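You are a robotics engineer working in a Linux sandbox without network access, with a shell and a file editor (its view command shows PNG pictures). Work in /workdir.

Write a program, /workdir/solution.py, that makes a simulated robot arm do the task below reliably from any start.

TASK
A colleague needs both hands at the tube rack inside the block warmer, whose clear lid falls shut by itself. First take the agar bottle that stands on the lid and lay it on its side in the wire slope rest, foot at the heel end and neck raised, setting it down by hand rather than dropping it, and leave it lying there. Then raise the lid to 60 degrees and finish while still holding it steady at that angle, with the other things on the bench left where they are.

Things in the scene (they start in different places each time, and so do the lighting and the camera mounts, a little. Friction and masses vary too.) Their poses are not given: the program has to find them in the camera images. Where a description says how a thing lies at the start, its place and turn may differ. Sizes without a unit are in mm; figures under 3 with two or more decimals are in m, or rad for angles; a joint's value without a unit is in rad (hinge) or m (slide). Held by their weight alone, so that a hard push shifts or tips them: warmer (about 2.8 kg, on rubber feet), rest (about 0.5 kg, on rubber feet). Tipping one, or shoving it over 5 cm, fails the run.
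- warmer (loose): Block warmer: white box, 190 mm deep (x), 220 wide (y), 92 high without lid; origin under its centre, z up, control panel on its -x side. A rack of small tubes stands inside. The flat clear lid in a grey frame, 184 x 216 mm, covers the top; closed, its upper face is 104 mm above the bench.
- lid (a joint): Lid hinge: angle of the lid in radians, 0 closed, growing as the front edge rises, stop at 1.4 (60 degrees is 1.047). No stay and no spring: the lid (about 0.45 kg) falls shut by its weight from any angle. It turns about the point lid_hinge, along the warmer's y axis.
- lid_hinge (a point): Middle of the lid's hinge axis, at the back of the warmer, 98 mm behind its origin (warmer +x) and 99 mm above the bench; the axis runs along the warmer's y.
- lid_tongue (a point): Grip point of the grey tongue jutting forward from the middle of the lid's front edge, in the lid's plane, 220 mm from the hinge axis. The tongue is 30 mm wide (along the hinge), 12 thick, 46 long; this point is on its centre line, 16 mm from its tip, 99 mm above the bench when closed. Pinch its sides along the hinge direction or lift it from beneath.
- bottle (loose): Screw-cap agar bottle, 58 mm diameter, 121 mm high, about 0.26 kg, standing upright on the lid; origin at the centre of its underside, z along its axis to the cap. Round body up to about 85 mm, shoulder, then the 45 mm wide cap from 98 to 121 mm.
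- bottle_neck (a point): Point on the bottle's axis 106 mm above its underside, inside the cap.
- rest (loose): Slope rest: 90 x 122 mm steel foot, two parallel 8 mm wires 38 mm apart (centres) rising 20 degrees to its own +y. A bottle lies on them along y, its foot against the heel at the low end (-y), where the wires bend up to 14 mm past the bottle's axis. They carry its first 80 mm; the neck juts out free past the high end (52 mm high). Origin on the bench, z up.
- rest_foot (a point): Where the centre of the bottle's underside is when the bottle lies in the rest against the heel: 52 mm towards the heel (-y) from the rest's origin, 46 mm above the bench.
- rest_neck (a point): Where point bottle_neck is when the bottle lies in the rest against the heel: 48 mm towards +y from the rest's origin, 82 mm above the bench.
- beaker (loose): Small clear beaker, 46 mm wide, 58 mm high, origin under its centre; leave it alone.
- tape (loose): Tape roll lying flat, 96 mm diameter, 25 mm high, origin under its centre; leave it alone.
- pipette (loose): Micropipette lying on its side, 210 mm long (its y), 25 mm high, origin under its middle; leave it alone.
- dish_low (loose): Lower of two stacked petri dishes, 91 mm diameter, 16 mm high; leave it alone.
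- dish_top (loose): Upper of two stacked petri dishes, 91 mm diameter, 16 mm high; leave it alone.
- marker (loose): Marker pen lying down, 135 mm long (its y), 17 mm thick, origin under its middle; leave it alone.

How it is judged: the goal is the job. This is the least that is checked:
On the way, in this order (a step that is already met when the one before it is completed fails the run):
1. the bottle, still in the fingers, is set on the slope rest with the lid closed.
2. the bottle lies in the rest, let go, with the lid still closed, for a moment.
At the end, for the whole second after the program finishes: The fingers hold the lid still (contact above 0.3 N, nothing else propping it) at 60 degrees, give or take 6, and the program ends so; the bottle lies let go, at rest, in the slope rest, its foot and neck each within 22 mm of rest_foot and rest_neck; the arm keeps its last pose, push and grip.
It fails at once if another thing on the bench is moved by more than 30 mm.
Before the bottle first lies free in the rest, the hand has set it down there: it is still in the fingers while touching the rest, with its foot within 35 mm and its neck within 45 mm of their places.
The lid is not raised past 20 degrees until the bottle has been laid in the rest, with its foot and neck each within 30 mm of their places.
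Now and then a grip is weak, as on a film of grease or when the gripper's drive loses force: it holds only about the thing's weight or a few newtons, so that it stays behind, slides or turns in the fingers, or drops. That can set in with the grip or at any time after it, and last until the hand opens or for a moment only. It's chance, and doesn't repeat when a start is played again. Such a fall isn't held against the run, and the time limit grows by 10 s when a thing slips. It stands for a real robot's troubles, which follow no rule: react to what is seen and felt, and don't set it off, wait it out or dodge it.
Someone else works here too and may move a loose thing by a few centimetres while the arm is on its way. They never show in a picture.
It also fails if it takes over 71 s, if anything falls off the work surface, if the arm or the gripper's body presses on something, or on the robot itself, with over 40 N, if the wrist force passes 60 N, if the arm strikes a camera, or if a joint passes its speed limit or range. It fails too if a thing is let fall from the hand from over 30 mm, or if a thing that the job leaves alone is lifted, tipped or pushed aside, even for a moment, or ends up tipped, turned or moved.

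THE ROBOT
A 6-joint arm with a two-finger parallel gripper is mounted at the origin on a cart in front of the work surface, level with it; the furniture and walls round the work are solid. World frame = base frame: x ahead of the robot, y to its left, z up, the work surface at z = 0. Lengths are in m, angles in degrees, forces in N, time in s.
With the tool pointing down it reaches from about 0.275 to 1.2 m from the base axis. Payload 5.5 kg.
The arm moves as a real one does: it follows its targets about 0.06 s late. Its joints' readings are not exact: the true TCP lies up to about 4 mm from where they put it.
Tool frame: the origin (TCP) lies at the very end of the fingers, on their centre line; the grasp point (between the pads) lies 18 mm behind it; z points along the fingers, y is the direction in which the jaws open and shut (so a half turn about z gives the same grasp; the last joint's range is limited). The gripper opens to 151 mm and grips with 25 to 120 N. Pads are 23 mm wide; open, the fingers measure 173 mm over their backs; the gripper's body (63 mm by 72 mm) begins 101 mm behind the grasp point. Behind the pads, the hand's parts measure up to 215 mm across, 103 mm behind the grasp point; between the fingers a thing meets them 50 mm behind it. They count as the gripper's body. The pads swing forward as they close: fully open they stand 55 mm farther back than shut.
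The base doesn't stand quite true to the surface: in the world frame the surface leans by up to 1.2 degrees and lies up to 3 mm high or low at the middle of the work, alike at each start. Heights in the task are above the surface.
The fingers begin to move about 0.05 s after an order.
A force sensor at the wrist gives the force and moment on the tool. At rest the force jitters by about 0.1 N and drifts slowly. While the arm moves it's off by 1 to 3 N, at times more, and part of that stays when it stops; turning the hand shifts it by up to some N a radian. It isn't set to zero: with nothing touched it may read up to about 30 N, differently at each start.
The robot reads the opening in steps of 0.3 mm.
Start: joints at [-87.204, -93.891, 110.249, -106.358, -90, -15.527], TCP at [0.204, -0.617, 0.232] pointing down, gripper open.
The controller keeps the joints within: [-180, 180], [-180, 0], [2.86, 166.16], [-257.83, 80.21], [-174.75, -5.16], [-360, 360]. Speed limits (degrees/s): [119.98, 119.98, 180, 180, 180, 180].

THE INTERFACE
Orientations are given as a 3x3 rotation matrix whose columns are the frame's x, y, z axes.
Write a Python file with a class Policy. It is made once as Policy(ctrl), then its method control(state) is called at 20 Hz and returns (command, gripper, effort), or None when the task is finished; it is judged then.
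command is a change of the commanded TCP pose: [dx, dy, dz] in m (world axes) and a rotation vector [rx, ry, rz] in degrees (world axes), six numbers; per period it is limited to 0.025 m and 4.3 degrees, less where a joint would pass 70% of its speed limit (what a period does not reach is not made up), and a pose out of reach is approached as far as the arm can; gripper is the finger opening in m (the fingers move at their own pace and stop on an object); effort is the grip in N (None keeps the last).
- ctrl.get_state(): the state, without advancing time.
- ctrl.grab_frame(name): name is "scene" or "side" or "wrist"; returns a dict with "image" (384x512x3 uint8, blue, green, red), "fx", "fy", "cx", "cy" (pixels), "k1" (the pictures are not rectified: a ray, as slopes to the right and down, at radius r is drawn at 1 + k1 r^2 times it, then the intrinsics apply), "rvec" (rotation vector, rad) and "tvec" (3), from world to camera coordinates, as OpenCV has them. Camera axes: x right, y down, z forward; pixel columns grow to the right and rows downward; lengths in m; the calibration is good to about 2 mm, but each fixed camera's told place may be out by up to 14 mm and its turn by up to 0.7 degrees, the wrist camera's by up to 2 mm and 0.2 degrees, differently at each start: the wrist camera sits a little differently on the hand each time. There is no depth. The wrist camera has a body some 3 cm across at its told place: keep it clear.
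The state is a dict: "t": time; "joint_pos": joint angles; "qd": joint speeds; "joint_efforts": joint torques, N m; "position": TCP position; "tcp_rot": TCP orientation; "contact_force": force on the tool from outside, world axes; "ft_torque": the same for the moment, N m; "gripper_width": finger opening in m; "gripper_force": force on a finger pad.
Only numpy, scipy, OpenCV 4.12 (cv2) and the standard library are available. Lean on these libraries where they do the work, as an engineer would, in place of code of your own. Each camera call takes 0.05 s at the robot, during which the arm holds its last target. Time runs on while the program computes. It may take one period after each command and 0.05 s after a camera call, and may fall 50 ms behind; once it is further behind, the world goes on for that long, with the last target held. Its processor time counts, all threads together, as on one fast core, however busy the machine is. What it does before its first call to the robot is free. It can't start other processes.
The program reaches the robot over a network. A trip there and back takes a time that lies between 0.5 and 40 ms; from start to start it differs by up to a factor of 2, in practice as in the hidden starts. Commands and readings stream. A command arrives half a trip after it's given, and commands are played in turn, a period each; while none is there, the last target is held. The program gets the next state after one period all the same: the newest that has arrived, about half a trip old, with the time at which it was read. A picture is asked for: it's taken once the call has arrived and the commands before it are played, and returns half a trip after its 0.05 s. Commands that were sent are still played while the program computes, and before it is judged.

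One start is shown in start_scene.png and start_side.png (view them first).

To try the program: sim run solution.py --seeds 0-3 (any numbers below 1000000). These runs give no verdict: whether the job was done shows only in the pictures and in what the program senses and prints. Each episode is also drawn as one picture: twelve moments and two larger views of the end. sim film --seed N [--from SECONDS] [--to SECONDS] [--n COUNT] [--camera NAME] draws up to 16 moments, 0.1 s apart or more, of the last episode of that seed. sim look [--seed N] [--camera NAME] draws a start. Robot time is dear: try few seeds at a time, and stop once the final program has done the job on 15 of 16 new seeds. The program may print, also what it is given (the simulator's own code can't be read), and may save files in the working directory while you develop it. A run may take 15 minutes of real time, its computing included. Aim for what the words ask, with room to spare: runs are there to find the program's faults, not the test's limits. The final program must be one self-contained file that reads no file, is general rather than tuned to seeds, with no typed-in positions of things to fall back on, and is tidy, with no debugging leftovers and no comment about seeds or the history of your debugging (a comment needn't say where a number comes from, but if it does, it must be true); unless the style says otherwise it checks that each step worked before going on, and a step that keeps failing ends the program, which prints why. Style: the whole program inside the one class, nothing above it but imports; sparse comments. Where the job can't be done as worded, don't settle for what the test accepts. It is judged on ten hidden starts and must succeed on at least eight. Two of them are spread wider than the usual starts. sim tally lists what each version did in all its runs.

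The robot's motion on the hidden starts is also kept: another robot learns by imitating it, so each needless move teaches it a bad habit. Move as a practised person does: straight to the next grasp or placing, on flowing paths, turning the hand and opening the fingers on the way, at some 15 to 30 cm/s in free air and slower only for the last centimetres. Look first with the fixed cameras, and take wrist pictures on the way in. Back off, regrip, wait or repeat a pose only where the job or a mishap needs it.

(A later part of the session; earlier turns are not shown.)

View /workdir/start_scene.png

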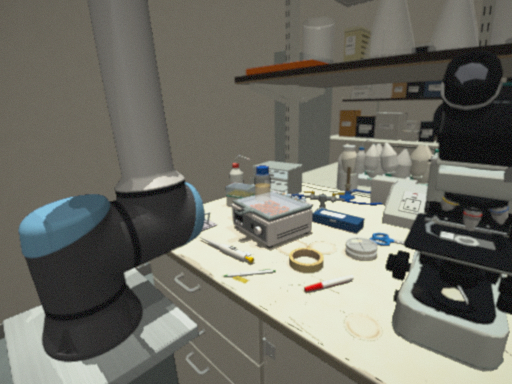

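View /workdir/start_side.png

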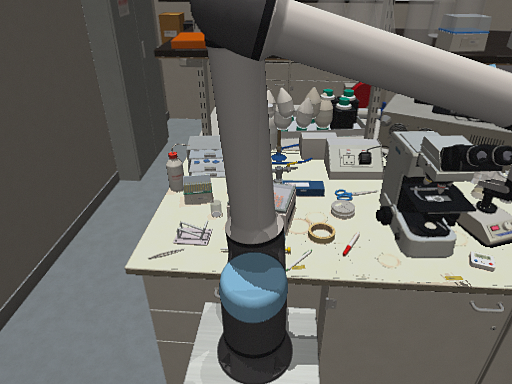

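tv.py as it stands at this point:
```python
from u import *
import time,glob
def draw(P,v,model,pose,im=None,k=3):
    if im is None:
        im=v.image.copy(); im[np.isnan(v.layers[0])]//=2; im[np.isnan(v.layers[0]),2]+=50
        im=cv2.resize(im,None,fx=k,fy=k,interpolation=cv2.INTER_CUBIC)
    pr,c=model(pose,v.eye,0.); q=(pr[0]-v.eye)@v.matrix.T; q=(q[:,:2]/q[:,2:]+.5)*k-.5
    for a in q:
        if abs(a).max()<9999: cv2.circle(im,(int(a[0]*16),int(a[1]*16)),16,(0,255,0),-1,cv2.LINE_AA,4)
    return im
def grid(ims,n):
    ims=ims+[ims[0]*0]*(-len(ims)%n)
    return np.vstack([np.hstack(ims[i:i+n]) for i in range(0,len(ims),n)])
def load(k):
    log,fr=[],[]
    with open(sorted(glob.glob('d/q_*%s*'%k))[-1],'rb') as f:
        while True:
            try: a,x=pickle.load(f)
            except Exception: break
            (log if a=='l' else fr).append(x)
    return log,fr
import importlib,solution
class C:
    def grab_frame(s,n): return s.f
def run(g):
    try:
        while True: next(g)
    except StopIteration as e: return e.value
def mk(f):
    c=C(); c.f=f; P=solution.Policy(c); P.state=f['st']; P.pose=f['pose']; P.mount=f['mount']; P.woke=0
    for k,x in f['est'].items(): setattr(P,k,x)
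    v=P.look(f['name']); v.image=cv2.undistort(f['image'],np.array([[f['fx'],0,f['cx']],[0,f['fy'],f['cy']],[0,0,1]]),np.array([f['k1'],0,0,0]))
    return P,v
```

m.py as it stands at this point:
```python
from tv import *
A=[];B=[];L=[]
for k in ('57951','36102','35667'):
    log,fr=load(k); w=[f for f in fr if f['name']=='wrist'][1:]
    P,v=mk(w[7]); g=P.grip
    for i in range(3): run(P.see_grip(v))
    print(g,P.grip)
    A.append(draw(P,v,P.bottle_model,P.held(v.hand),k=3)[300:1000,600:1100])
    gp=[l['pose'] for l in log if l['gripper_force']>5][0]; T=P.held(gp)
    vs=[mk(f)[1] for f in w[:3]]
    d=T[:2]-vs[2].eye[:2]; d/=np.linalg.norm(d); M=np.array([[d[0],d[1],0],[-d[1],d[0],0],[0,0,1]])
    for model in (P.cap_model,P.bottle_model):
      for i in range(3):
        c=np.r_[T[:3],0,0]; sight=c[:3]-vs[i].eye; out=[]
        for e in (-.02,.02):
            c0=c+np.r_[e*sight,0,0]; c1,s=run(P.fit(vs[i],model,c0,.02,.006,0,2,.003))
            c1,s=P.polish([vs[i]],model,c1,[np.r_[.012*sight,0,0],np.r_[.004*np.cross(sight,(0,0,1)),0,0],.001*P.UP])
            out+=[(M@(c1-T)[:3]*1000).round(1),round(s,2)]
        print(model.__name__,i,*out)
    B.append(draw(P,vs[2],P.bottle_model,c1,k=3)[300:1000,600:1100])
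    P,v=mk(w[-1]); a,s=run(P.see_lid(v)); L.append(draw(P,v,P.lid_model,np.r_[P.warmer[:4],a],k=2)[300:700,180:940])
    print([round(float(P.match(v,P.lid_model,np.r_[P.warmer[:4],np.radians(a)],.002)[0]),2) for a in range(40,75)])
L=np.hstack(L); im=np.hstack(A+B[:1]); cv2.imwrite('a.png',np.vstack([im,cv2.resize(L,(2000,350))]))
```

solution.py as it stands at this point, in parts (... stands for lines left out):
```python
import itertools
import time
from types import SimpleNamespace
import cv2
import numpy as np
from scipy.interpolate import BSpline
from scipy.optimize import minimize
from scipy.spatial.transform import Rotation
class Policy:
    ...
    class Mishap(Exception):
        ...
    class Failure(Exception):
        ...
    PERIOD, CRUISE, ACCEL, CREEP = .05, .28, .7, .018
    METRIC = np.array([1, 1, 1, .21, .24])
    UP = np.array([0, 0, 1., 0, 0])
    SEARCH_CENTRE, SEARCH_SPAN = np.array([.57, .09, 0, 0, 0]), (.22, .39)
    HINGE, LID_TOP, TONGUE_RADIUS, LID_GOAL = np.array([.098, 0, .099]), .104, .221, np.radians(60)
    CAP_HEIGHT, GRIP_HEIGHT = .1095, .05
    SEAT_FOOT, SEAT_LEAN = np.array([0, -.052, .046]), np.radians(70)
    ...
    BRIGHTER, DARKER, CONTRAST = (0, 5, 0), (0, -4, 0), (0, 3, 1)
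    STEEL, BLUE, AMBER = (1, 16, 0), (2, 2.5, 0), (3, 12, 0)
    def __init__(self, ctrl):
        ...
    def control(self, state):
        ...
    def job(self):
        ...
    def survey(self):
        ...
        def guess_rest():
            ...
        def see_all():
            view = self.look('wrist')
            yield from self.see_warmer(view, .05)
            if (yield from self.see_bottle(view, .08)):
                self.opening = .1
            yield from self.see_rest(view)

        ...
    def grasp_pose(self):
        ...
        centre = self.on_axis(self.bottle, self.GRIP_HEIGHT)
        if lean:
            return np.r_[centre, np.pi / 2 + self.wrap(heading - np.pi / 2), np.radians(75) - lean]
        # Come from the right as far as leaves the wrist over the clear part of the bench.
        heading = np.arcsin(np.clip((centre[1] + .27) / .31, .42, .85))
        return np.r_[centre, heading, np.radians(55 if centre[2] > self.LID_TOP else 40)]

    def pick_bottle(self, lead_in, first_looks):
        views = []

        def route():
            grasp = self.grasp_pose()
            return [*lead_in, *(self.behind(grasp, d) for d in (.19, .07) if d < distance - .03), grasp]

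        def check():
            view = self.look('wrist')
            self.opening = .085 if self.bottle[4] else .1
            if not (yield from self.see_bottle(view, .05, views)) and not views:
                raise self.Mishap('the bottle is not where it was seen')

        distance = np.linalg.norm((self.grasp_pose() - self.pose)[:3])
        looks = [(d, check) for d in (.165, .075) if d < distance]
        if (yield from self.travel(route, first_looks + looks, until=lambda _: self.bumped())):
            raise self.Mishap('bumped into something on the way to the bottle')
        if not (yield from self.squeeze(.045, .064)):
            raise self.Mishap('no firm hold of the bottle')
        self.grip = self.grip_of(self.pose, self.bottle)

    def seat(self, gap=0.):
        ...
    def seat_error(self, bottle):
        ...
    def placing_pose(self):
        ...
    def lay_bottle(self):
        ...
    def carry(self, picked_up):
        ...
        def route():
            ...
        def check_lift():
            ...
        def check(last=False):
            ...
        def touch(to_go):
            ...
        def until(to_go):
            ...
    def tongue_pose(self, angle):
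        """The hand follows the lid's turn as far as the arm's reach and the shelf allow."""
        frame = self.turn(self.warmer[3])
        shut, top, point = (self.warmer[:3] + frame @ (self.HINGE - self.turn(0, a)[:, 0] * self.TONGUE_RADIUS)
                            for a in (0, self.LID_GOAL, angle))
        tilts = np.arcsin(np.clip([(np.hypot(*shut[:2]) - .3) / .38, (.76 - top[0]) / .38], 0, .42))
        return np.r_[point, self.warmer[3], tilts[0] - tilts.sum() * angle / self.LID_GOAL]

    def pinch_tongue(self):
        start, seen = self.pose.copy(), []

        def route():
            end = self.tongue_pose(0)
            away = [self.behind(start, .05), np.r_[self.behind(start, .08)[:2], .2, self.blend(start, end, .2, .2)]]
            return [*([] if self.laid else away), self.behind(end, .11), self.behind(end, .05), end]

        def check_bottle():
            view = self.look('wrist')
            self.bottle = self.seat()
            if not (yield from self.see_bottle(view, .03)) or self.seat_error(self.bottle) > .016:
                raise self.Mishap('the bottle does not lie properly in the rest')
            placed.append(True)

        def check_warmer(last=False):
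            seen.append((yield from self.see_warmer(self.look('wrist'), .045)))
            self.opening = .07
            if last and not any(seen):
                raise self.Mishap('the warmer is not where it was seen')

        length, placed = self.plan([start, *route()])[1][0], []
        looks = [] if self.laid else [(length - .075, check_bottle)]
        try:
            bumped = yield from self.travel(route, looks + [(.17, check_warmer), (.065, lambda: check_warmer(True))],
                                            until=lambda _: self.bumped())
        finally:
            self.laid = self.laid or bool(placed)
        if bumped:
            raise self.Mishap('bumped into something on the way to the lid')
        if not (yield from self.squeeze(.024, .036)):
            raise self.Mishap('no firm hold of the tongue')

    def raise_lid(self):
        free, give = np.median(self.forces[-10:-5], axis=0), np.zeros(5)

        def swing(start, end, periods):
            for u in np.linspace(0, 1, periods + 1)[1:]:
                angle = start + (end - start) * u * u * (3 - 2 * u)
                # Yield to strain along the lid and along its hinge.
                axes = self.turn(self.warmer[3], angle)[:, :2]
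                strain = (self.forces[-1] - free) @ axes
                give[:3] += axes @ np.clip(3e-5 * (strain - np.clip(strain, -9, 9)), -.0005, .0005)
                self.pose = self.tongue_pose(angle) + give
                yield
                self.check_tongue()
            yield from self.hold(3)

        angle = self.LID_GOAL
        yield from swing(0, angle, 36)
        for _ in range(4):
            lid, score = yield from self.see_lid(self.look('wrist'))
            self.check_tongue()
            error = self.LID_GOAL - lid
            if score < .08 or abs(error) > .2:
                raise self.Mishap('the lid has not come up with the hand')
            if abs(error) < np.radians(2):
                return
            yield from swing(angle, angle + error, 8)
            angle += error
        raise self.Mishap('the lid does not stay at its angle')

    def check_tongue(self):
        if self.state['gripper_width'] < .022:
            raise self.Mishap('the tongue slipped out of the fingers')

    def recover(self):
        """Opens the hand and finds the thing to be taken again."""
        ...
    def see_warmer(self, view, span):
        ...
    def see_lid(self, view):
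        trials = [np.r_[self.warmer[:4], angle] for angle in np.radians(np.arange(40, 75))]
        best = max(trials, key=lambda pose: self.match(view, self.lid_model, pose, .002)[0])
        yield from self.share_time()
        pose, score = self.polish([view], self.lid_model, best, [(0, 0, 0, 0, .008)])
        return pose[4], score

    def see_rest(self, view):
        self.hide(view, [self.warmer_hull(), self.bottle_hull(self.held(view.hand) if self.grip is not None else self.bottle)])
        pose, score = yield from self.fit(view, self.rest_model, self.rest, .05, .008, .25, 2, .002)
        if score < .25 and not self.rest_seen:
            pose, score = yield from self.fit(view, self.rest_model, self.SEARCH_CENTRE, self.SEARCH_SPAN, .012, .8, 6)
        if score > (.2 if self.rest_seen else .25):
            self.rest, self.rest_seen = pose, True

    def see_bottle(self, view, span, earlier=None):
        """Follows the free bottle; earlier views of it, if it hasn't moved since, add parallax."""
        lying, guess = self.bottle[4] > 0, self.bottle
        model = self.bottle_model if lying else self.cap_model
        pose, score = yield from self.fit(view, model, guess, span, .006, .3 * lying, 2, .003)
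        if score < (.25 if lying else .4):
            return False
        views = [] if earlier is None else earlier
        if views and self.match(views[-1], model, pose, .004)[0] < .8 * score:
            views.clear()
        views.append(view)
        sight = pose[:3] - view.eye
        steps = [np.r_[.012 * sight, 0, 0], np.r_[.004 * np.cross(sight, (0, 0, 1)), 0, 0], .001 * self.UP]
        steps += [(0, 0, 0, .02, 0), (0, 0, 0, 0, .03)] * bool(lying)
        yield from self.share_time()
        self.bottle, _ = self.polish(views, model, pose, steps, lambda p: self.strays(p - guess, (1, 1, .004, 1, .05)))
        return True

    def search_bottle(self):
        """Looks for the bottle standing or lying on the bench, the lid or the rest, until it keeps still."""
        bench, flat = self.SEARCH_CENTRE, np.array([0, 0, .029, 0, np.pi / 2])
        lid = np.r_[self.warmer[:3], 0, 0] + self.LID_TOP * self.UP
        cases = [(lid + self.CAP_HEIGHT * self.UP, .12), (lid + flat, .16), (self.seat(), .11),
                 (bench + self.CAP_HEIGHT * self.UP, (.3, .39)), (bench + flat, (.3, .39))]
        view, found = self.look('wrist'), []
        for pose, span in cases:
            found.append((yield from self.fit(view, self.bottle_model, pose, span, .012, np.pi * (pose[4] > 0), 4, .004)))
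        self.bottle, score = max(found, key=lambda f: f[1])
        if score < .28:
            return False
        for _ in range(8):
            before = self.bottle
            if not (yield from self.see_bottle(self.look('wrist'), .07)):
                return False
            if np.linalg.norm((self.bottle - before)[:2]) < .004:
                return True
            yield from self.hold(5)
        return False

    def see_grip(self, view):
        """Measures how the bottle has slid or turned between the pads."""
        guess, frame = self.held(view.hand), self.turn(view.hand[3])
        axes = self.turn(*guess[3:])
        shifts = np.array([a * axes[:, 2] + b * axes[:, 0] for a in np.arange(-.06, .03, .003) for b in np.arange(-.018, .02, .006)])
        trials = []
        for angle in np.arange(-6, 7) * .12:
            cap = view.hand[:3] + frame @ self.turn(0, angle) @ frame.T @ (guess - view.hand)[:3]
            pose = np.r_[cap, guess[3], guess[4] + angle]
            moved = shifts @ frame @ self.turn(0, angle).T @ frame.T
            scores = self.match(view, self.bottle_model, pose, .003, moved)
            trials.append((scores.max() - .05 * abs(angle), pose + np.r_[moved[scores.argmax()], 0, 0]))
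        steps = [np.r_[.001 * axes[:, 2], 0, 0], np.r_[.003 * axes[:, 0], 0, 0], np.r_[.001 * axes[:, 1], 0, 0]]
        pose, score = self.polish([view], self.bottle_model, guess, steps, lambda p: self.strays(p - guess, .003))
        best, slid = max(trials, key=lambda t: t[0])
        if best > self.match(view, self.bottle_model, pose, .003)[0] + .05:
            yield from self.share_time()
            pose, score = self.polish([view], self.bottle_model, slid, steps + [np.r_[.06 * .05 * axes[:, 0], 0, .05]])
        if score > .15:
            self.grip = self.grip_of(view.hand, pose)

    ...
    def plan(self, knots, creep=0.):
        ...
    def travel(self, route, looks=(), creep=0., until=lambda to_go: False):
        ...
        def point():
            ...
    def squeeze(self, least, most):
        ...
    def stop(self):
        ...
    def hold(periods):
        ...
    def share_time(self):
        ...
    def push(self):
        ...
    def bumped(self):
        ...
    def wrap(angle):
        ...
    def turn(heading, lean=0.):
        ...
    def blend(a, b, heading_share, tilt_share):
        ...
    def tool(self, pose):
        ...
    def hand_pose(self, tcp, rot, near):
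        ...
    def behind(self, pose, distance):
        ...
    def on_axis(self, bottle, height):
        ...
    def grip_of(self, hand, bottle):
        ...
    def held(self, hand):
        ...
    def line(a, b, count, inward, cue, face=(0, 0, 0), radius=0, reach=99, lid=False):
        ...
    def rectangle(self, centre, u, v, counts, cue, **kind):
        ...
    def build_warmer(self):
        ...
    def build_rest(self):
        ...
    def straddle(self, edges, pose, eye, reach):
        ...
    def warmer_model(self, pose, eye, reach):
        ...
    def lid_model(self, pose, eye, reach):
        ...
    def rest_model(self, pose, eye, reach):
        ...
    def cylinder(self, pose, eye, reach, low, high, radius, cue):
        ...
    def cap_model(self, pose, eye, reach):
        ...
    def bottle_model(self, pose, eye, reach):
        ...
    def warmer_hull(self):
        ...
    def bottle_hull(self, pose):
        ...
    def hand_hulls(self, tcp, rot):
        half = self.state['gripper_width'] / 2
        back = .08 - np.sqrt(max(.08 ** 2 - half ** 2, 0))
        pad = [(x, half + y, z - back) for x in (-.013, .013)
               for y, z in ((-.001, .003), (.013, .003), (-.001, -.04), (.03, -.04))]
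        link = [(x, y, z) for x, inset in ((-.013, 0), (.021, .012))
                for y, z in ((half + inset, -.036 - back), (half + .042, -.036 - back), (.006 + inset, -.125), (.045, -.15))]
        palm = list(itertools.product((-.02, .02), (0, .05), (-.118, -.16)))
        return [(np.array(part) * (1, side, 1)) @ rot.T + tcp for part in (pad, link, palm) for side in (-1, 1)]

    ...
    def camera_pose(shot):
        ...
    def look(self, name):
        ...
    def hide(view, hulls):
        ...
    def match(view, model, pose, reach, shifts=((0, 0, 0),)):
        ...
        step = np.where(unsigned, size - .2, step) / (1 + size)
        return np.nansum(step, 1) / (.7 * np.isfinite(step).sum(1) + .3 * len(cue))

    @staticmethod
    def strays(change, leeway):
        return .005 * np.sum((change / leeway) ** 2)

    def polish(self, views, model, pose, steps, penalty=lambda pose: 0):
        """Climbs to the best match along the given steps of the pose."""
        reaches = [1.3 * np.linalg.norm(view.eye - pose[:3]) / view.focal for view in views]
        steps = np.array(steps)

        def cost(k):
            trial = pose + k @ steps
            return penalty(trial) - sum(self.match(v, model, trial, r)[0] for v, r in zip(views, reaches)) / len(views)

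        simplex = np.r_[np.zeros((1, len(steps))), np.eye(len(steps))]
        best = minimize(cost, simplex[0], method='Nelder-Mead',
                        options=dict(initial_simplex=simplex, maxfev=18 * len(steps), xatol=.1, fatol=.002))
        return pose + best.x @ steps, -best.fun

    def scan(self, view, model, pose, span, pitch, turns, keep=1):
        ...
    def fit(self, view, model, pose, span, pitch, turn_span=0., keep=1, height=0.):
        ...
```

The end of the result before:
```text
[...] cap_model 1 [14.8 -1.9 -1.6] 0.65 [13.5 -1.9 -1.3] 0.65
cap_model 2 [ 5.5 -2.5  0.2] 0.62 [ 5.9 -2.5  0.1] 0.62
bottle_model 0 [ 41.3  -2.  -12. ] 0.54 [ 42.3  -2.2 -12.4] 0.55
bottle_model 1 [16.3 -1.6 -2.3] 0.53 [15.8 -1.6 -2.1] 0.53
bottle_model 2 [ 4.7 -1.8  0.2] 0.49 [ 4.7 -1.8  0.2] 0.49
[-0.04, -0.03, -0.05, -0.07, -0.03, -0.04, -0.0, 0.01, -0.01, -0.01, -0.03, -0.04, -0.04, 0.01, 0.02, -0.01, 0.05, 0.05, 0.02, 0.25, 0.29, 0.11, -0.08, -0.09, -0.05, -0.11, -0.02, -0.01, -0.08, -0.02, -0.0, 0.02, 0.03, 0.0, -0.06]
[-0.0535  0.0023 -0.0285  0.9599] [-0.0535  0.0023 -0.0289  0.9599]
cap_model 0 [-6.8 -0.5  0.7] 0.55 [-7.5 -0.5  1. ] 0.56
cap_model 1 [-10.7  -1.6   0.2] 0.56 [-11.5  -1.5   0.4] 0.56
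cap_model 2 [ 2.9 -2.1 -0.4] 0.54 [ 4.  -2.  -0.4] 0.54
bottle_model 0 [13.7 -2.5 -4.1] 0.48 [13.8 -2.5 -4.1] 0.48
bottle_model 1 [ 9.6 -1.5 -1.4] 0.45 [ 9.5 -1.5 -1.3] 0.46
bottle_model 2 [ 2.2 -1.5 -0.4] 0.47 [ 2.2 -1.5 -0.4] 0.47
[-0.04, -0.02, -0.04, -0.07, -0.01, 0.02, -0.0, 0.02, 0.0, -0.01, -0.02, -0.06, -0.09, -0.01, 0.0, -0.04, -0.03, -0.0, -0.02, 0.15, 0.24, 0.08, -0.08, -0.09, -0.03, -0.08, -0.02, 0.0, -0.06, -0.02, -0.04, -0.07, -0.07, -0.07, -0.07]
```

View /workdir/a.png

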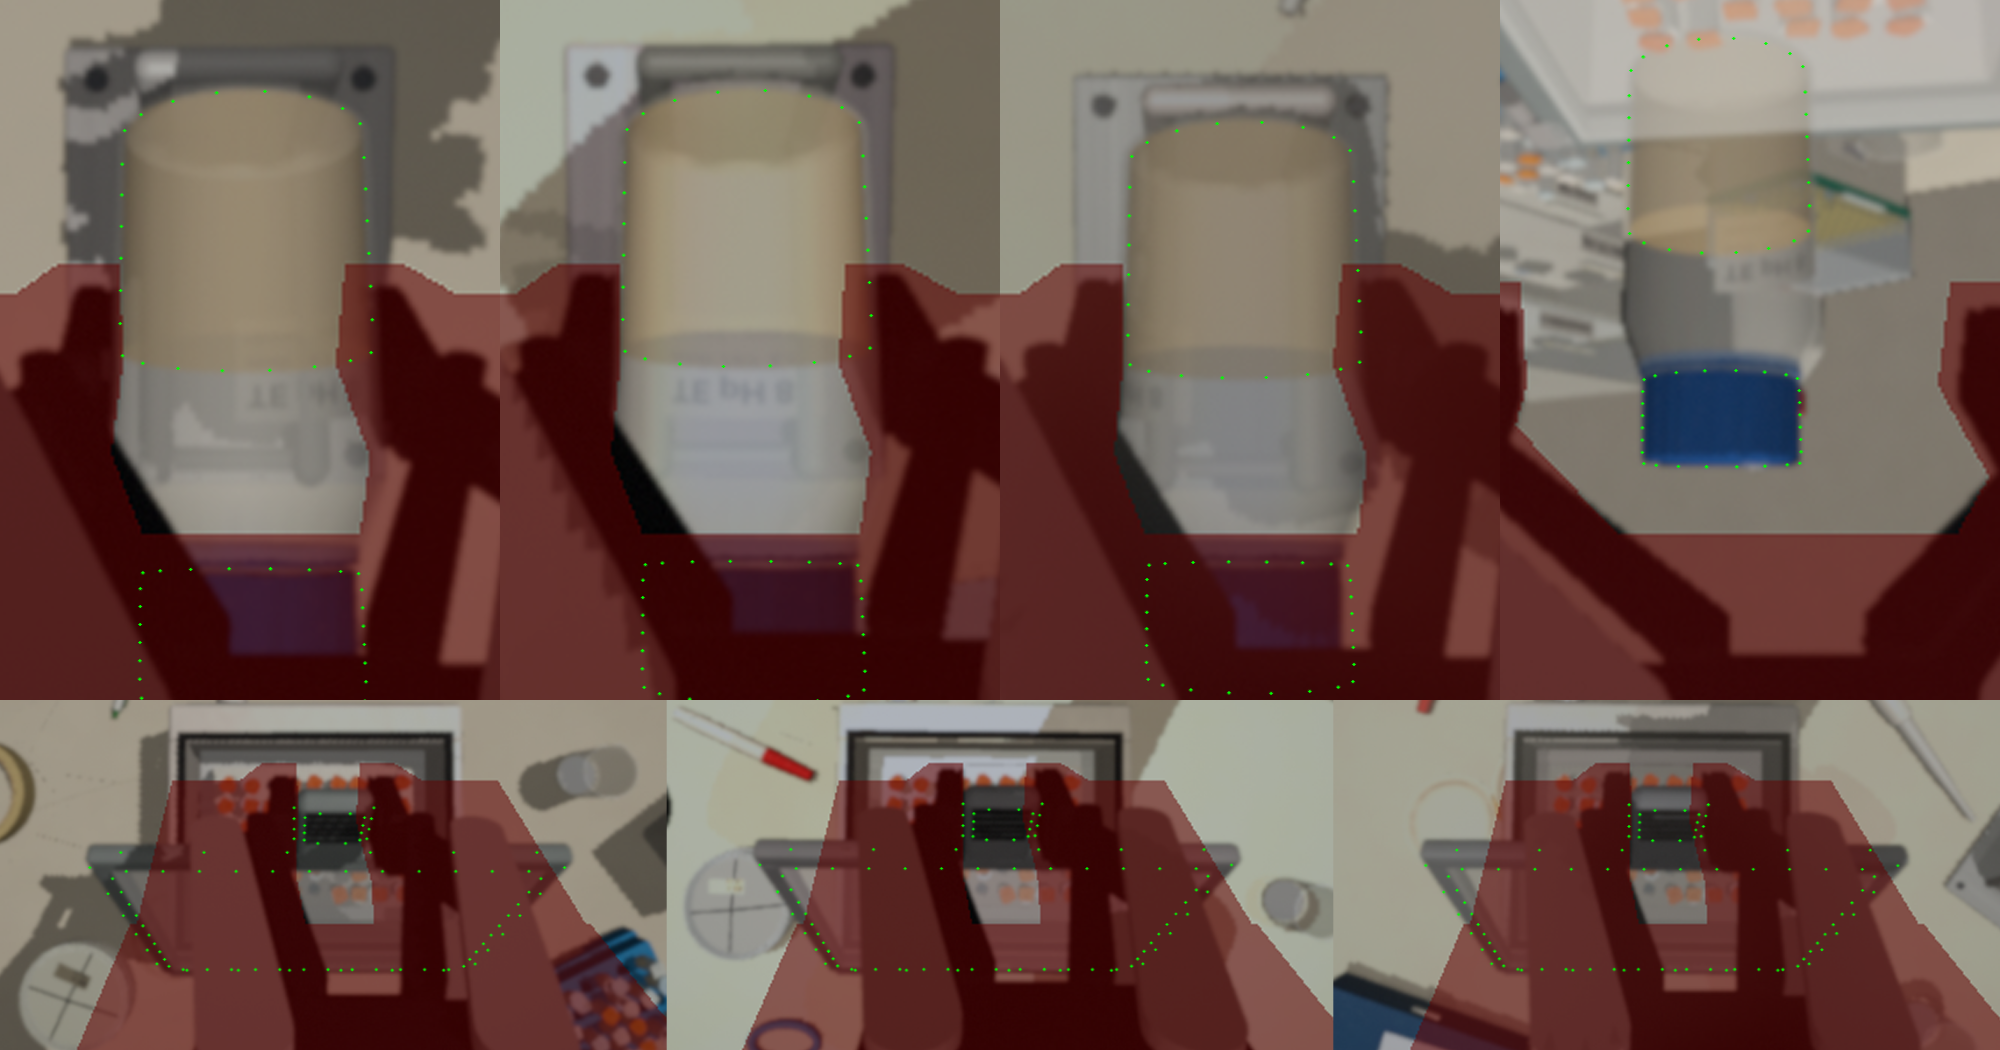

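```bash
cd /workdir; python3 - <<'E'
s=open('solution.py').read()
a=s.index("        pad = [(x, half"); b=s.index("        return [(np.array(part)")
s=s[:a]+'''        pad = [(x, half + y, z - back) for x in (-.012, .012)
               for y, z in ((.001, .002), (.012, .002), (.001, -.04), (.026, -.04))]
        link = [(x, y, z) for x, inset in ((-.011, 0), (.019, .012))
                for y, z in ((half + inset + .002, -.046 - back), (half + .032, -.048 - back), (.006 + inset, -.125), (.036, -.145))]
        palm = list(itertools.product((-.02, .02), (0, .04), (-.137, -.16)))
'''+s[b:]
open('solution.py','w').write(s)
E
cat > m.py <<'E'
from tv import *
A=[]
for k in ('57951','36102'):
    log,fr=load(k); w=[f for f in fr if f['name']=='wrist'][1:]
    for i in (0,2,7,8,10,-1):
        P,v=mk(w[i]); im=cv2.convertScaleAbs(v.image,alpha=1.8); m=np.uint8(np.isnan(v.layers[0]))
        cv2.drawContours(im,cv2.findContours(m,cv2.RETR_LIST,1)[0],-1,(0,0,255)); A.append(cv2.resize(im[170:384,70:490],None,fx=1.6,fy=1.6))
cv2.imwrite('a.png',grid(A,3))
for fn in sorted(glob.glob('d/r_*')):
    log,fr=pickle.load(open(fn,'rb')); w=[f for f in fr if f['name']=='wrist']
    f=w[3]; rot,eye=solution.Policy.camera_pose(f); mount=rot@f['st']['tcp_rot'],rot@(f['st']['position']-eye)
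    f=dict(w[7],mount=mount,pose=np.array([0,0,0,1.5,0]),est=dict(grip=np.array([-.047,0,-.033,.9599])))
    P,v=mk(f)
    for i in range(3): run(P.see_grip(v)); print(P.grip,end=' ')
    print()
E
python3 m.py
```

View /workdir/a.png

```text
[-0.0437  0.0016 -0.0364  0.9599] [-0.0429  0.0009 -0.038   0.9599] [-0.0431  0.0012 -0.0376  0.9599] 
[-0.0455  0.0007 -0.0323  0.9599] [-0.0456  0.0007 -0.0323  0.9599] [-0.0455  0.0007 -0.0325  0.9599] 
[-0.0451  0.0011 -0.0347  0.9599] [-0.0446  0.001  -0.035   0.9599] [-0.0446  0.001  -0.035   0.9599] 
[-0.0424 -0.0006 -0.0358  0.9599] [-0.0421 -0.0007 -0.0364  0.9599] [-0.0421 -0.0006 -0.0366  0.9599] 
[-0.0439 -0.0006 -0.0358  0.9599] [-0.0436 -0.0007 -0.0363  0.9599] [-0.0435 -0.0007 -0.0365  0.9599] 
[-0.0439  0.0001 -0.036   0.9599] [-0.0435 -0.     -0.0366  0.9599] [-0.0436 -0.0001 -0.0367  0.9599]
```

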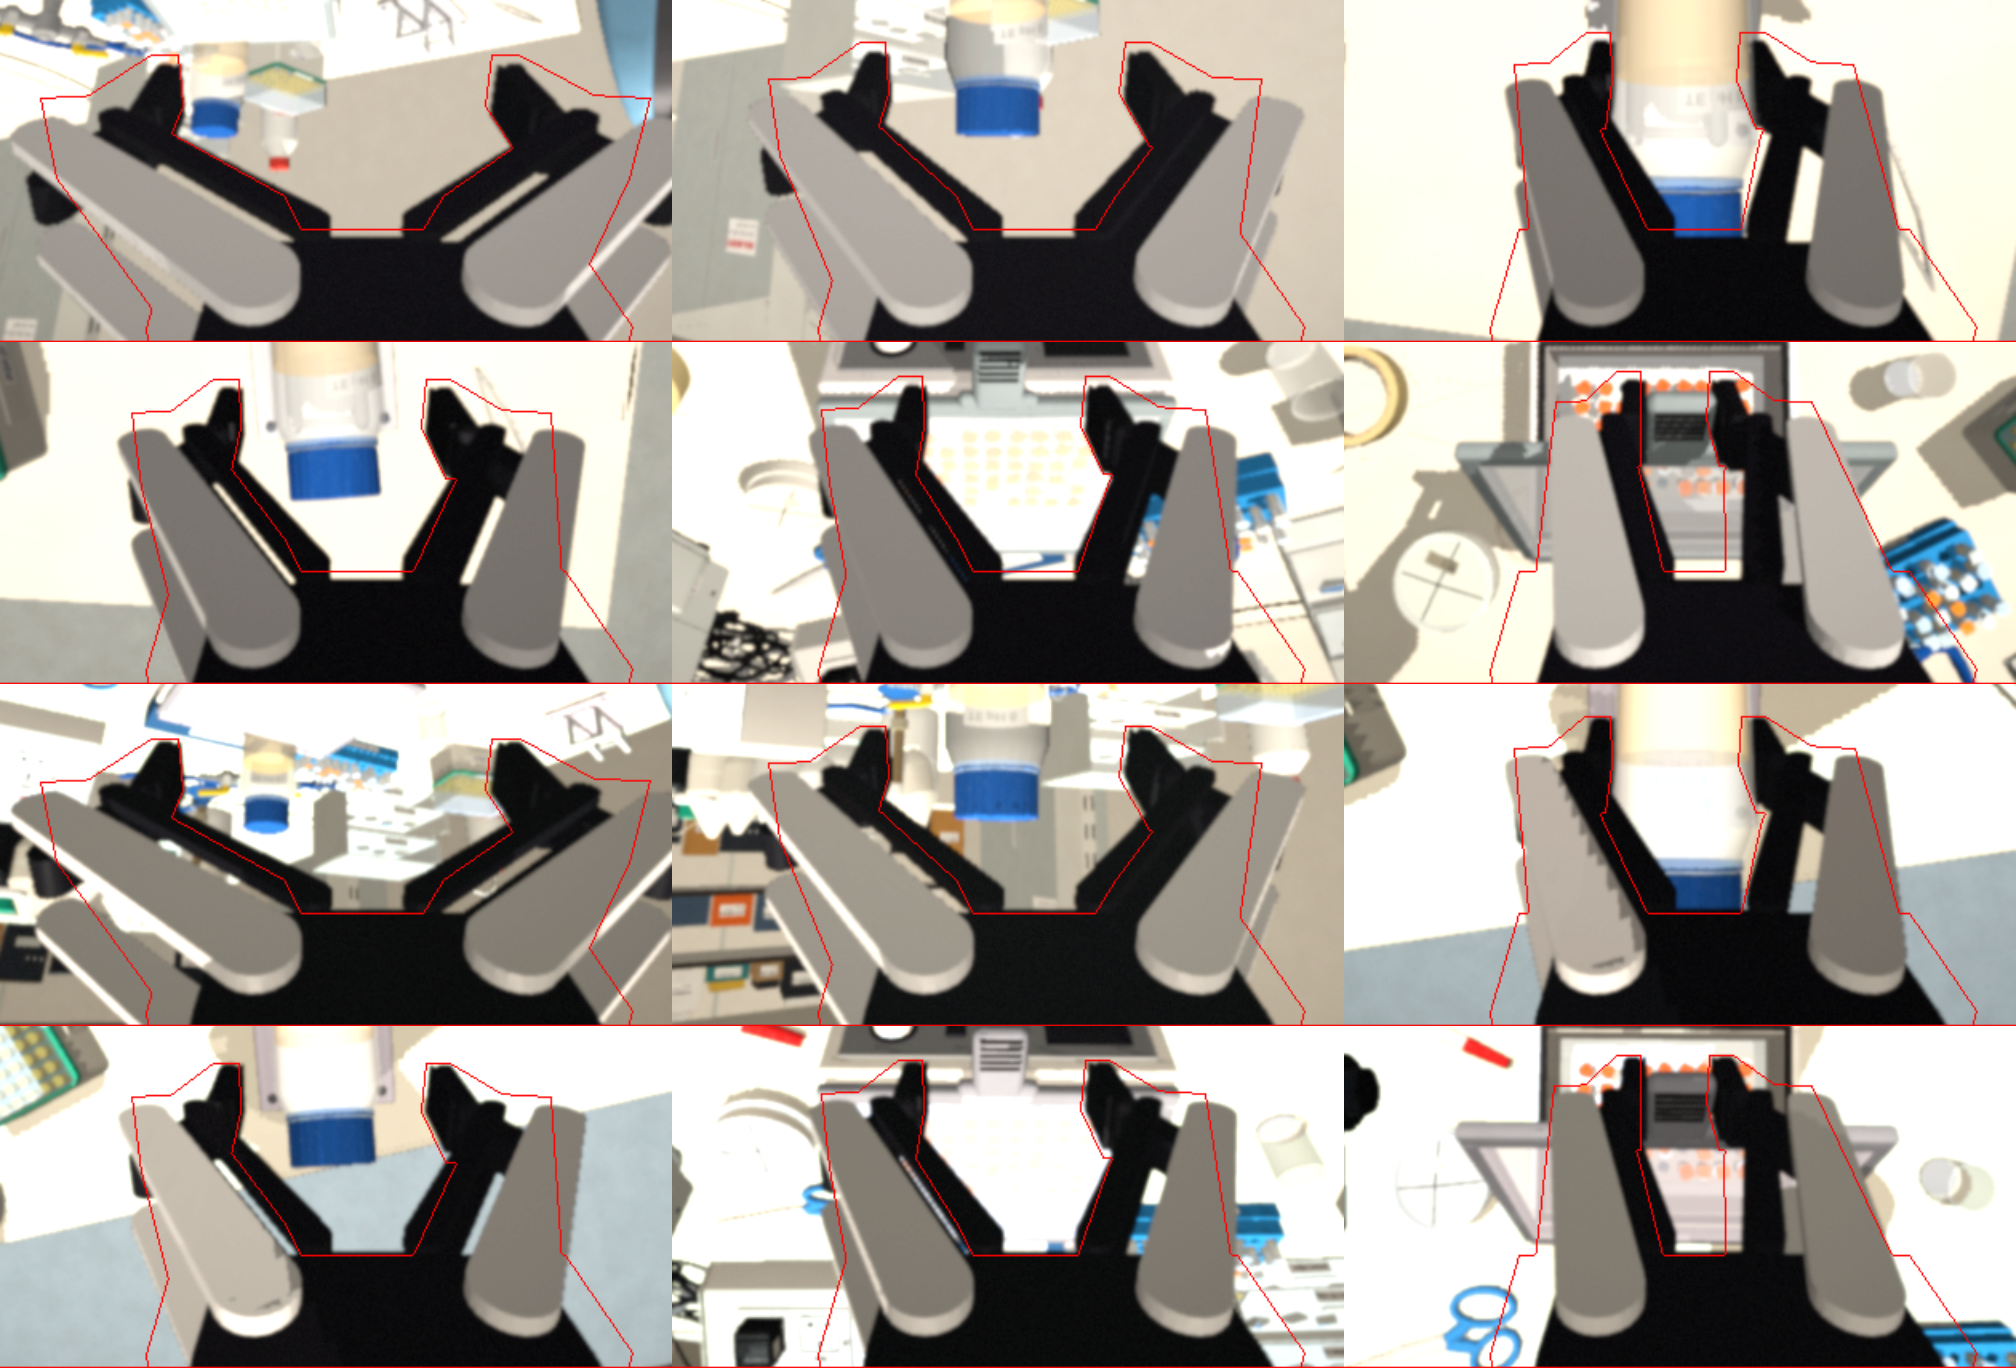

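```bash
cd /workdir; python3 - <<'E'
s=open('solution.py').read()
def rep(a,b):
    global s
    assert s.count(a)==1,a
    s=s.replace(a,b)
def between(a,b,new):
    global s
    i=s.index(a); j=s.index(b,i); s=s[:i]+new+s[j:]
between("        link = [(x, y, z)","        palm =","""        link = [(x, y, z) for x, inset in ((-.011, 0), (.011, 0), (.019, .012))
                for y, z in ((half + inset + .002, -.046 - back), (half + .037, -.05 - back), (.007 + inset, -.125), (.04, -.145))]
""")
between("    def see_bottle(","    def search_bottle",'''    def see_bottle(self, view, span):
        guess, lying = self.bottle, self.bottle[4] > 0
        pose, score = yield from self.fit(view, self.bottle_model, guess, span, .006, .3 * lying, 2, .003)
        if score < .25:
            return False
        if lying:
            steps = np.diag([.001, .001, .003, .02, .03])
            pose, _ = self.polish(view, self.bottle_model, pose, steps, lambda p: self.strays(p - guess, (1, 1, .004, 1, .05)))
        self.bottle = pose
        return True

''')
between("    def polish(","        simplex =",'''    def polish(self, view, model, pose, steps, penalty=lambda pose: 0):
        """Climbs to the best match along the given steps of the pose."""
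        reach, steps = 1.3 * np.linalg.norm(view.eye - pose[:3]) / view.focal, np.array(steps)

        def cost(k):
            return penalty(pose + k @ steps) - self.match(view, model, pose + k @ steps, reach)[0]

''')
s=s.replace("polish([view],","polish(view,")
between("    def pick_bottle(","        if (yield from self.travel(route, first_looks",'''    def pick_bottle(self, lead_in, first_looks):
        distance, seen = np.linalg.norm((self.grasp_pose() - self.pose)[:3]), []

        def route():
            grasp = self.grasp_pose()
            return [*lead_in, *(self.behind(grasp, d) for d in (.19, .07) if d < distance - .03), grasp]

        def check(last=False):
            view = self.look('wrist')
            self.opening = .085 if self.bottle[4] else .1
            seen.append((yield from self.see_bottle(view, .05)))
            if last and not any(seen):
                raise self.Mishap('the bottle is not where it was seen')

        looks = [(.165, check), (.07, lambda: check(True))] if distance > .1 else []
''')
rep("""            yield from self.see_warmer(view, .05)
""","""            yield from self.see_warmer(view, .05)
            self.bottle[2] = self.warmer[2] + self.LID_TOP + self.CAP_HEIGHT
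""")
between("    def pinch_tongue(","    def check_tongue",'''    def pinch_tongue(self):
        start, at_rest, seen = self.pose.copy(), not self.laid, []

        def route():
            end = self.tongue_pose(0)
            away = [self.behind(start, .05), np.r_[self.behind(start, .08)[:2], .2, self.blend(start, end, .2, .2)]]
            return [*away * at_rest, self.behind(end, .11), self.behind(end, .05), end]

        def check_bottle():
            self.bottle = self.seat()
            self.laid = (yield from self.see_bottle(self.look('wrist'), .03)) and self.seat_error(self.bottle) < .016
            if not self.laid:
                raise self.Mishap('the bottle does not lie properly in the rest')

        def check_warmer(last=False):
            seen.append((yield from self.see_warmer(self.look('wrist'), .045)))
            self.opening = .07
            if last and not any(seen):
                raise self.Mishap('the warmer is not where it was seen')

        length = self.plan([start, *route()])[1][0]
        looks = [(length - .075, check_bottle)] * at_rest + [(.17, check_warmer), (.065, lambda: check_warmer(True))]
        if (yield from self.travel(route, looks, until=lambda _: self.bumped())):
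            raise self.Mishap('bumped into something on the way to the lid')
        if not (yield from self.squeeze(.024, .036)):
            raise self.Mishap('no firm hold of the tongue')

    def raise_lid(self):
        free, give = np.median(self.forces[-10:-5], axis=0), np.zeros(5)

        def swing(start, end, periods):
            for u in np.linspace(0, 1, periods + 1)[1:]:
                angle = start + (end - start) * u * u * (3 - 2 * u)
                # Yield to strain along the lid and along its hinge.
                axes = self.turn(self.warmer[3], angle)[:, :2]
                strain = (self.forces[-1] - free) @ axes
                give[:3] += axes @ np.clip(3e-5 * (strain - np.clip(strain, -9, 9)), -.0005, .0005)
                self.pose = self.tongue_pose(angle) + give
                yield
                self.check_tongue()
            yield from self.hold(3)

        hand, aim = 0, self.LID_GOAL
        for attempt in range(3):
            yield from swing(hand, aim, 8 if attempt else 36)
            lid, score = yield from self.see_lid(self.look('wrist'))
            self.check_tongue()
            if score > .13 and abs(lid - self.LID_GOAL) < np.radians(2):
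                return
            hand, aim = aim, aim + (self.LID_GOAL - lid) * (score > .13)
        yield from swing(hand, hand - self.LID_GOAL + .02, 36)
        raise self.Mishap('the lid was not seen to stay at its angle')

''')
rep("np.radians(np.arange(40, 75))","np.radians(np.arange(48, 69, .5))")
rep("""        guess, frame = self.held(view.hand), self.turn(view.hand[3])
""","""        yield from self.share_time()
        guess, frame = self.held(view.hand), self.turn(view.hand[3])
""")
open('solution.py','w').write(s)
E
cat > m.py <<'E'
from tv import *
for k in ('57951','36102','35667'):
    log,fr=load(k); P,v=mk(fr[-1]); print(run(P.see_lid(v)),[round(float(P.match(v,P.lid_model,np.r_[P.warmer[:4],np.radians(a)],.002)[0]),2) for a in range(48,69)])
E
python3 m.py; cat solution.py wrap.py > dev.py; time sim run dev.py --seeds 4,7,11-14 | cut -c1-170 | grep -v -- '->  *\[.*\]$'
```

```text
(np.float64(1.0491975511965976), np.float64(0.3423462148572578)) [-0.03, -0.0, 0.0, 0.0, -0.06, -0.0, 0.04, -0.03, -0.0, 0.01, 0.04, 0.19, 0.34, 0.2, -0.01, -0.1, -0.08, -0.07, -0.06, -0.06, -0.07]
(np.float64(1.0379709049366261), np.float64(0.34646230527120425)) [-0.01, 0.01, -0.0, -0.01, -0.01, 0.05, 0.06, 0.01, 0.07, 0.11, 0.1, 0.31, 0.34, 0.15, -0.09, -0.1, -0.06, -0.12, -0.04, -0.07, -0.08]
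(np.float64(1.0436975511965976), np.float64(0.2936570807950661)) [0.0, 0.01, -0.0, -0.03, -0.05, 0.02, 0.04, -0.02, -0.02, 0.05, 0.04, 0.2, 0.28, 0.11, -0.07, -0.09, -0.06, -0.08, -0.04, -0.06, -0.07]
seed 4: ran (17.59 s)
  peaks (forces smoothed over 0.04 s; joint_speed as a share of its limit): {'wrist_N': 14.47, 'joint_speed': 0.44}
  printed:
    d/q_19163_11804.pkl
    0.47 warmer_model W [ 0.5715 -0.0237  0.      0.0016  0.    ] 0.36
    0.52 cap_model  [0.5999 0.0232 0.2135 0.     0.    ] 0.69
    0.92 rest_model W [0.6721 0.3045 0.     0.274  0.    ] 0.30
    3.12 warmer_model  [ 0.5687 -0.0296  0.0054  0.0285  0.    ] 0.30
    3.17 bottle_model  [0.593  0.0149 0.2174 0.     0.    ] 0.50
    3.23 rest_model  [0.6998 0.3278 0.0003 0.2135 0.    ] 0.10
    3.52 rest_model W [ 0.5449  0.1866  0.     -0.4836  0.    ] 0.24
    3.78 bottle_model  [0.5963 0.0164 0.2156 0.     0.    ] 0.47
    4.19 bottle_model  [0.5975 0.0177 0.2152 0.     0.    ] 0.48
    5.40 grip [-0.0488  0.001  -0.0341  0.9599] 0.39 w 0.0559 f 30
    6.66 grip [-0.0487  0.0008 -0.035   0.9599] 0.38 w 0.0559 f 30
    6.71 rest_model  [0.6877 0.3466 0.0009 0.3256 0.    ] 0.15
    6.96 rest_model W [ 0.5456  0.1783  0.     -0.53    0.    ] 0.33
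    8.87 grip [-0.0486  0.0009 -0.0347  0.9599] 0.43 w 0.0559 f 30
    8.92 rest_model  [ 0.5451  0.1776  0.0007 -0.4991  0.    ] 0.44
    9.68 grip [-0.0485  0.0009 -0.0349  0.9599] 0.44 w 0.0559 f 30
    9.73 rest_model  [ 0.5451  0.1783  0.     -0.5114  0.    ] 0.39
    10.63 touch True [-0.0001  0.0001  0.0019]
    10.74 grip [-0.0485  0.0009 -0.035   0.9599] 0.44 w 0.0559 f 30
    11.46 bottle_model  [0.5709 0.2228 0.0832 1.0498 1.2217] 0.57
    11.46    -> [0.571  0.2229 0.0826 1.0483 1.2269] seat err 0.0013
    12.72 warmer_model  [ 0.5678 -0.0293  0.0017  0.0208  0.    ] 0.38
    13.38 warmer_model  [ 0.5689 -0.0287  0.0006  0.0233  0.    ] 0.36
    16.28 lid 59.8 0.29 w 0.028952 f 29.5
    slow [(0.0, 158), (6.7, 76), (8.9, 87), (11.5, 113), (16.2, 83)]
seed 7: ran (16.05 s)
  peaks (forces smoothed over 0.04 s; joint_speed as a share of its limit): {'wrist_N': 12.71, 'joint_speed': 0.41}
  printed:
    d/q_19163_16291.pkl
    0.52 warmer_model W [0.6056 0.0726 0.     0.0948 0.    ] 0.44
    0.57 cap_model  [0.6249 0.1334 0.2135 0.     0.    ] 0.65
    0.97 rest_model W [0.4791 0.3844 0.     0.0453 0.    ] 0.35
    3.48 warmer_model  [0.6057 0.079  0.0049 0.1352 0.    ] 0.34
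    3.52 bottle_model  [0.6325 0.1498 0.217  0.     0.    ] 0.47
    3.58 rest_model  [0.4802 0.3802 0.0009 0.0355 0.    ] 0.35
    4.13 bottle_model  [0.6335 0.1499 0.2151 0.     0.    ] 0.44
    4.54 bottle_model  [0.6301 0.143  0.2159 0.     0.    ] 0.46
    5.80 grip [-0.047   0.0003 -0.0381  0.9599] 0.34 w 0.0559 f 31
    6.97 grip [-0.0468  0.0004 -0.0385  0.9599] 0.42 w 0.0559 f 31
    7.02 rest_model  [0.4794 0.3712 0.0015 0.057  0.    ] 0.46
    7.47 grip [-0.0465  0.0003 -0.0389  0.9599] 0.43 w 0.0559 f 31
    7.53 rest_model  [0.4798 0.3712 0.0012 0.0515 0.    ] 0.44
    7.93 grip [-0.0465  0.0003 -0.0387  0.9599] 0.42 w 0.0559 f 31
    7.98 rest_model  [0.4799 0.3713 0.0012 0.0534 0.    ] 0.40
    8.68 touch True [-0.      0.0002  0.0054]
    8.79 grip [-0.0464  0.0003 -0.0389  0.9599] 0.43 w 0.0559 f 31
    9.50 bottle_model  [0.4783 0.4228 0.0855 1.6204 1.2217] 0.51
    9.50    -> [0.4782 0.4228 0.0855 1.6215 1.2225] seat err 0.0014
    11.17 warmer_model  [0.6057 0.0789 0.0032 0.1403 0.    ] 0.43
    11.78 warmer_model  [0.6056 0.0781 0.002  0.1297 0.    ] 0.43
    14.74 lid 60.0 0.41 w 0.028952 f 29.5
    slow [(0.0, 139), (9.5, 108), (14.6, 84)]
seed 11: ran (16.31 s)
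  peaks (forces smoothed over 0.04 s; joint_speed as a share of its limit): {'wrist_N': 13.3, 'joint_speed': 0.46}
  printed:
    d/q_19163_36002.pkl
    0.46 warmer_model W [ 0.5292 -0.071   0.      0.0879  0.    ] 0.43
    0.51 cap_model  [ 0.5476 -0.0266  0.2135  0.      0.    ] 0.74
    0.91 rest_model W [0.5295 0.3486 0.     0.0336 0.    ] 0.35
    2.92 warmer_model  [ 0.5458 -0.0547  0.005   0.075   0.    ] 0.36
    2.97 bottle_model  [0.5879 0.0124 0.2157 0.     0.    ] 0.46
    3.02 rest_model  [0.5063 0.3554 0.0006 0.0722 0.    ] 0.23
    3.27 rest_model W [0.5068 0.357  0.     0.0715 0.    ] 0.23
    3.62 bottle_model  [0.5842 0.0094 0.2152 0.     0.    ] 0.50
    4.03 bottle_model  [0.5799 0.0025 0.2158 0.     0.    ] 0.52
    5.28 grip [-0.0478  0.0015 -0.0353  0.9599] 0.37 w 0.0563 f 32
    6.63 grip [-0.0479  0.0018 -0.0351  0.9599] 0.39 w 0.0563 f 32
    6.68 rest_model  [0.4998 0.3381 0.0008 0.0527 0.    ] 0.40
    7.13 grip [-0.0479  0.0018 -0.0351  0.9599] 0.39 w 0.0563 f 32
    7.18 rest_model  [0.5    0.3364 0.0008 0.0484 0.    ] 0.39
    7.59 grip [-0.0476  0.0017 -0.0355  0.9599] 0.40 w 0.0563 f 32
    7.64 rest_model  [0.5012 0.3349 0.0007 0.0465 0.    ] 0.39
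    8.74 touch True [-0.0001  0.     -0.0019]
    8.74 grip [-0.0475  0.0018 -0.0355  0.9599] 0.43 w 0.0563 f 32
    9.50 bottle_model  [0.5008 0.3885 0.0859 1.6052 1.2217] 0.59
    9.50    -> [0.5008 0.3885 0.0857 1.6054 1.2305] seat err 0.0038
    11.40 warmer_model  [ 0.5432 -0.0623  0.002   0.0717  0.    ] 0.40
    12.06 warmer_model  [ 0.5454 -0.0592  0.0003  0.076   0.    ] 0.42
    15.01 lid 59.8 0.31 w 0.028952 f 29.4
    slow [(0.0, 203), (9.5, 133), (14.9, 75)]
seed 12: ran (15.69 s)
  peaks (forces smoothed over 0.04 s; joint_speed as a share of its limit): {'wrist_N': 14.64, 'joint_speed': 0.4}
  printed:
    d/q_19163_415.pkl
    0.47 warmer_model W [ 0.5557  0.0997  0.     -0.1444  0.    ] 0.46
    0.52 cap_model  [0.5849 0.0928 0.2135 0.     0.    ] 0.66
    0.92 rest_model W [0.4694 0.3718 0.     0.1301 0.    ] 0.36
    3.23 warmer_model  [ 0.5589  0.1079  0.0051 -0.129   0.    ] 0.34
    3.27 bottle_model  [0.5972 0.1133 0.2169 0.     0.    ] 0.39
    3.33 rest_model  [0.4749 0.3668 0.0007 0.0991 0.    ] 0.25
    3.89 bottle_model  [0.601  0.1183 0.2145 0.     0.    ] 0.44
    4.30 bottle_model  [0.5991 0.115  0.2155 0.     0.    ] 0.45
    5.56 grip [-0.0485  0.0011 -0.0378  0.9599] 0.24 w 0.0559 f 30
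    6.77 grip [-0.0478  0.0008 -0.039   0.9599] 0.29 w 0.0559 f 30
    6.82 rest_model  [0.4731 0.3559 0.0015 0.1132 0.    ] 0.40
    7.28 grip [-0.047   0.0008 -0.0392  0.9599] 0.28 w 0.0559 f 30
    7.33 rest_model  [0.4735 0.3557 0.0011 0.1101 0.    ] 0.41
    7.68 grip [-0.0435  0.0004 -0.0441  0.9599] 0.39 w 0.0559 f 30
    7.73 rest_model  [0.4734 0.356  0.0013 0.1187 0.    ] 0.41
    8.43 touch True [-0.0002  0.0003  0.0055]
    8.54 grip [-0.0432  0.0009 -0.0447  0.9599] 0.39 w 0.0559 f 30
    9.25 bottle_model  [0.4684 0.4075 0.0858 1.6857 1.2217] 0.58
    9.25    -> [0.4683 0.4076 0.0856 1.6854 1.2246] seat err 0.0016
    10.86 warmer_model  [ 0.5575  0.1069  0.0037 -0.131   0.    ] 0.47
    11.47 warmer_model  [ 0.5578  0.1076  0.0024 -0.1306  0.    ] 0.44
    14.38 lid 59.8 0.38 w 0.028623 f 29.9
    slow [(0.0, 199), (5.6, 81), (9.2, 111)]
seed 13: ran (17.76 s)
  peaks (forces smoothed over 0.04 s; joint_speed as a share of its limit): {'wrist_N': 16.47, 'joint_speed': 0.36}; upsets: ['rest was moved 32 mm at 8.2 s']
  printed:
    d/q_19233_39219.pkl
    0.46 warmer_model W [ 0.6155  0.0509  0.     -0.0418  0.    ] 0.46
    0.51 cap_model  [0.6459 0.0369 0.2135 0.     0.    ] 0.70
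    0.96 rest_model W [0.4728 0.3129 0.     0.3705 0.    ] 0.39
    3.27 warmer_model  [ 0.6031  0.0433  0.0042 -0.0369  0.    ] 0.29
    3.32 bottle_model  [0.6357 0.039  0.214  0.     0.    ] 0.48
    3.37 rest_model  [0.4774 0.3237 0.0007 0.3695 0.    ] 0.26
    3.92 bottle_model  [0.6366 0.0409 0.2125 0.     0.    ] 0.45
    4.33 bottle_model  [0.6317 0.0324 0.215  0.     0.    ] 0.47
    5.58 grip [-0.0432  0.0024 -0.0448  0.9378] 0.37 w 0.0556 f 30
    5.7 s: the bottle slid in the fingers as it was lifted
    6.08 bottle_model  [0.6286 0.0271 0.2158 0.     0.    ] 0.37
    7.33 grip [-0.0459  0.0024 -0.0397  0.9599] 0.37 w 0.0556 f 30
    8.73 grip [-0.0462  0.0025 -0.0393  0.9599] 0.42 w 0.0556 f 30
    8.78 rest_model  [0.4614 0.2882 0.0015 0.3769 0.    ] 0.42
    9.24 grip [-0.0462  0.0025 -0.0393  0.9599] 0.42 w 0.0556 f 30
    9.29 rest_model  [0.4618 0.288  0.0017 0.3761 0.    ] 0.39
    9.69 grip [-0.046   0.0023 -0.0395  0.9599] 0.43 w 0.0556 f 30
    9.74 rest_model  [0.4619 0.2881 0.002  0.3835 0.    ] 0.36
    10.44 touch True [-0.0002  0.0002  0.0052]
    10.55 grip [-0.0459  0.0023 -0.0398  0.9599] 0.44 w 0.0556 f 30
    11.25 bottle_model  [0.4442 0.3365 0.0859 1.9403 1.2217] 0.58
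    11.25    -> [0.4442 0.3364 0.0864 1.9405 1.2167] seat err 0.0019
    12.91 warmer_model  [ 0.6042  0.0441  0.002  -0.034   0.    ] 0.38
    13.56 warmer_model  [ 0.6064  0.0445 -0.     -0.0332  0.    ] 0.38
    16.46 lid 60.3 0.34 w 0.028952 f 29.8
    slow [(0.0, 113), (7.3, 86), (11.2, 102), (16.4, 78)]
seed 14: ran (18.34 s)
  peaks (forces smoothed over 0.04 s; joint_speed as a share of its limit): {'wrist_N': 11.86, 'joint_speed': 0.47}
  printed:
    d/q_19240_64001.pkl
    0.52 warmer_model W [ 0.5478 -0.1341  0.      0.3189  0.    ] 0.37
    0.57 cap_model  [ 0.5318 -0.1502  0.2135  0.      0.    ] 0.74
    1.02 rest_model W [ 0.5658  0.2076  0.     -0.0326  0.    ] 0.32
    2.88 warmer_model  [ 0.5423 -0.1482  0.0037  0.284   0.    ] 0.39
    2.92 bottle_model  [ 0.5325 -0.1566  0.214   0.      0.    ] 0.45
    2.98 rest_model  [ 0.5677  0.211   0.0001 -0.0247  0.    ] 0.30
    3.48 bottle_model  [ 0.5406 -0.1546  0.2128  0.      0.    ] 0.47
    3.90 bottle_model  [ 0.5308 -0.1602  0.2157  0.      0.    ] 0.43
    5.22 grip [-0.0554  0.0017 -0.0233  1.2049] 0.32 w 0.0563 f 30
    5.3 s: the bottle slid in the fingers as it was lifted
    5.72 bottle_model  [ 0.5232 -0.16    0.2157  0.      0.    ] 0.48
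    6.98 grip [-0.0467  0.0019 -0.0362  0.9599] 0.30 w 0.0559 f 31
    8.59 grip [-0.0461  0.0018 -0.0366  0.9599] 0.38 w 0.0559 f 31
    8.64 rest_model  [ 0.5657  0.204   0.0006 -0.0452  0.    ] 0.37
    9.11 grip [-0.0458  0.0016 -0.0378  0.9599] 0.36 w 0.0559 f 31
    9.16 rest_model  [ 0.5666  0.2036  0.0001 -0.051   0.    ] 0.41
    9.57 grip [-0.0459  0.0016 -0.0378  0.9599] 0.38 w 0.0559 f 31
    9.62 rest_model  [ 0.5662  0.2039  0.0008 -0.0415  0.    ] 0.37
    10.68 touch True [ 0.0001  0.     -0.0008]
    10.78 grip [-0.0459  0.0017 -0.038   0.9599] 0.38 w 0.0559 f 31
    11.54 bottle_model  [0.571  0.2551 0.0842 1.5125 1.2217] 0.56
    11.54    -> [0.5709 0.2551 0.0839 1.5131 1.2247] seat err 0.0026
    13.40 warmer_model  [ 0.54   -0.1502  0.0025  0.2835  0.    ] 0.39
    14.12 warmer_model  [ 0.5397 -0.1503  0.0035  0.2833  0.    ] 0.37
    17.03 lid 59.7 0.29 w 0.028623 f 28.9
    slow [(0.0, 131), (9.2, 82), (9.6, 80), (11.5, 99), (16.9, 76)]
seed 4 drawn, picture: /workdir/pics/film_37_4.png
seed 7 drawn, picture: /workdir/pics/film_37_7.png
seed 11 drawn, picture: /workdir/pics/film_37_11.png
seed 12 drawn, picture: /workdir/pics/film_37_12.png
seed 13 drawn, picture: /workdir/pics/film_37_13.png
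seed 14 drawn, picture: /workdir/pics/film_37_14.png
6 run

real	3m14.215s
user	0m0.050s
sys	0m0.049s
```

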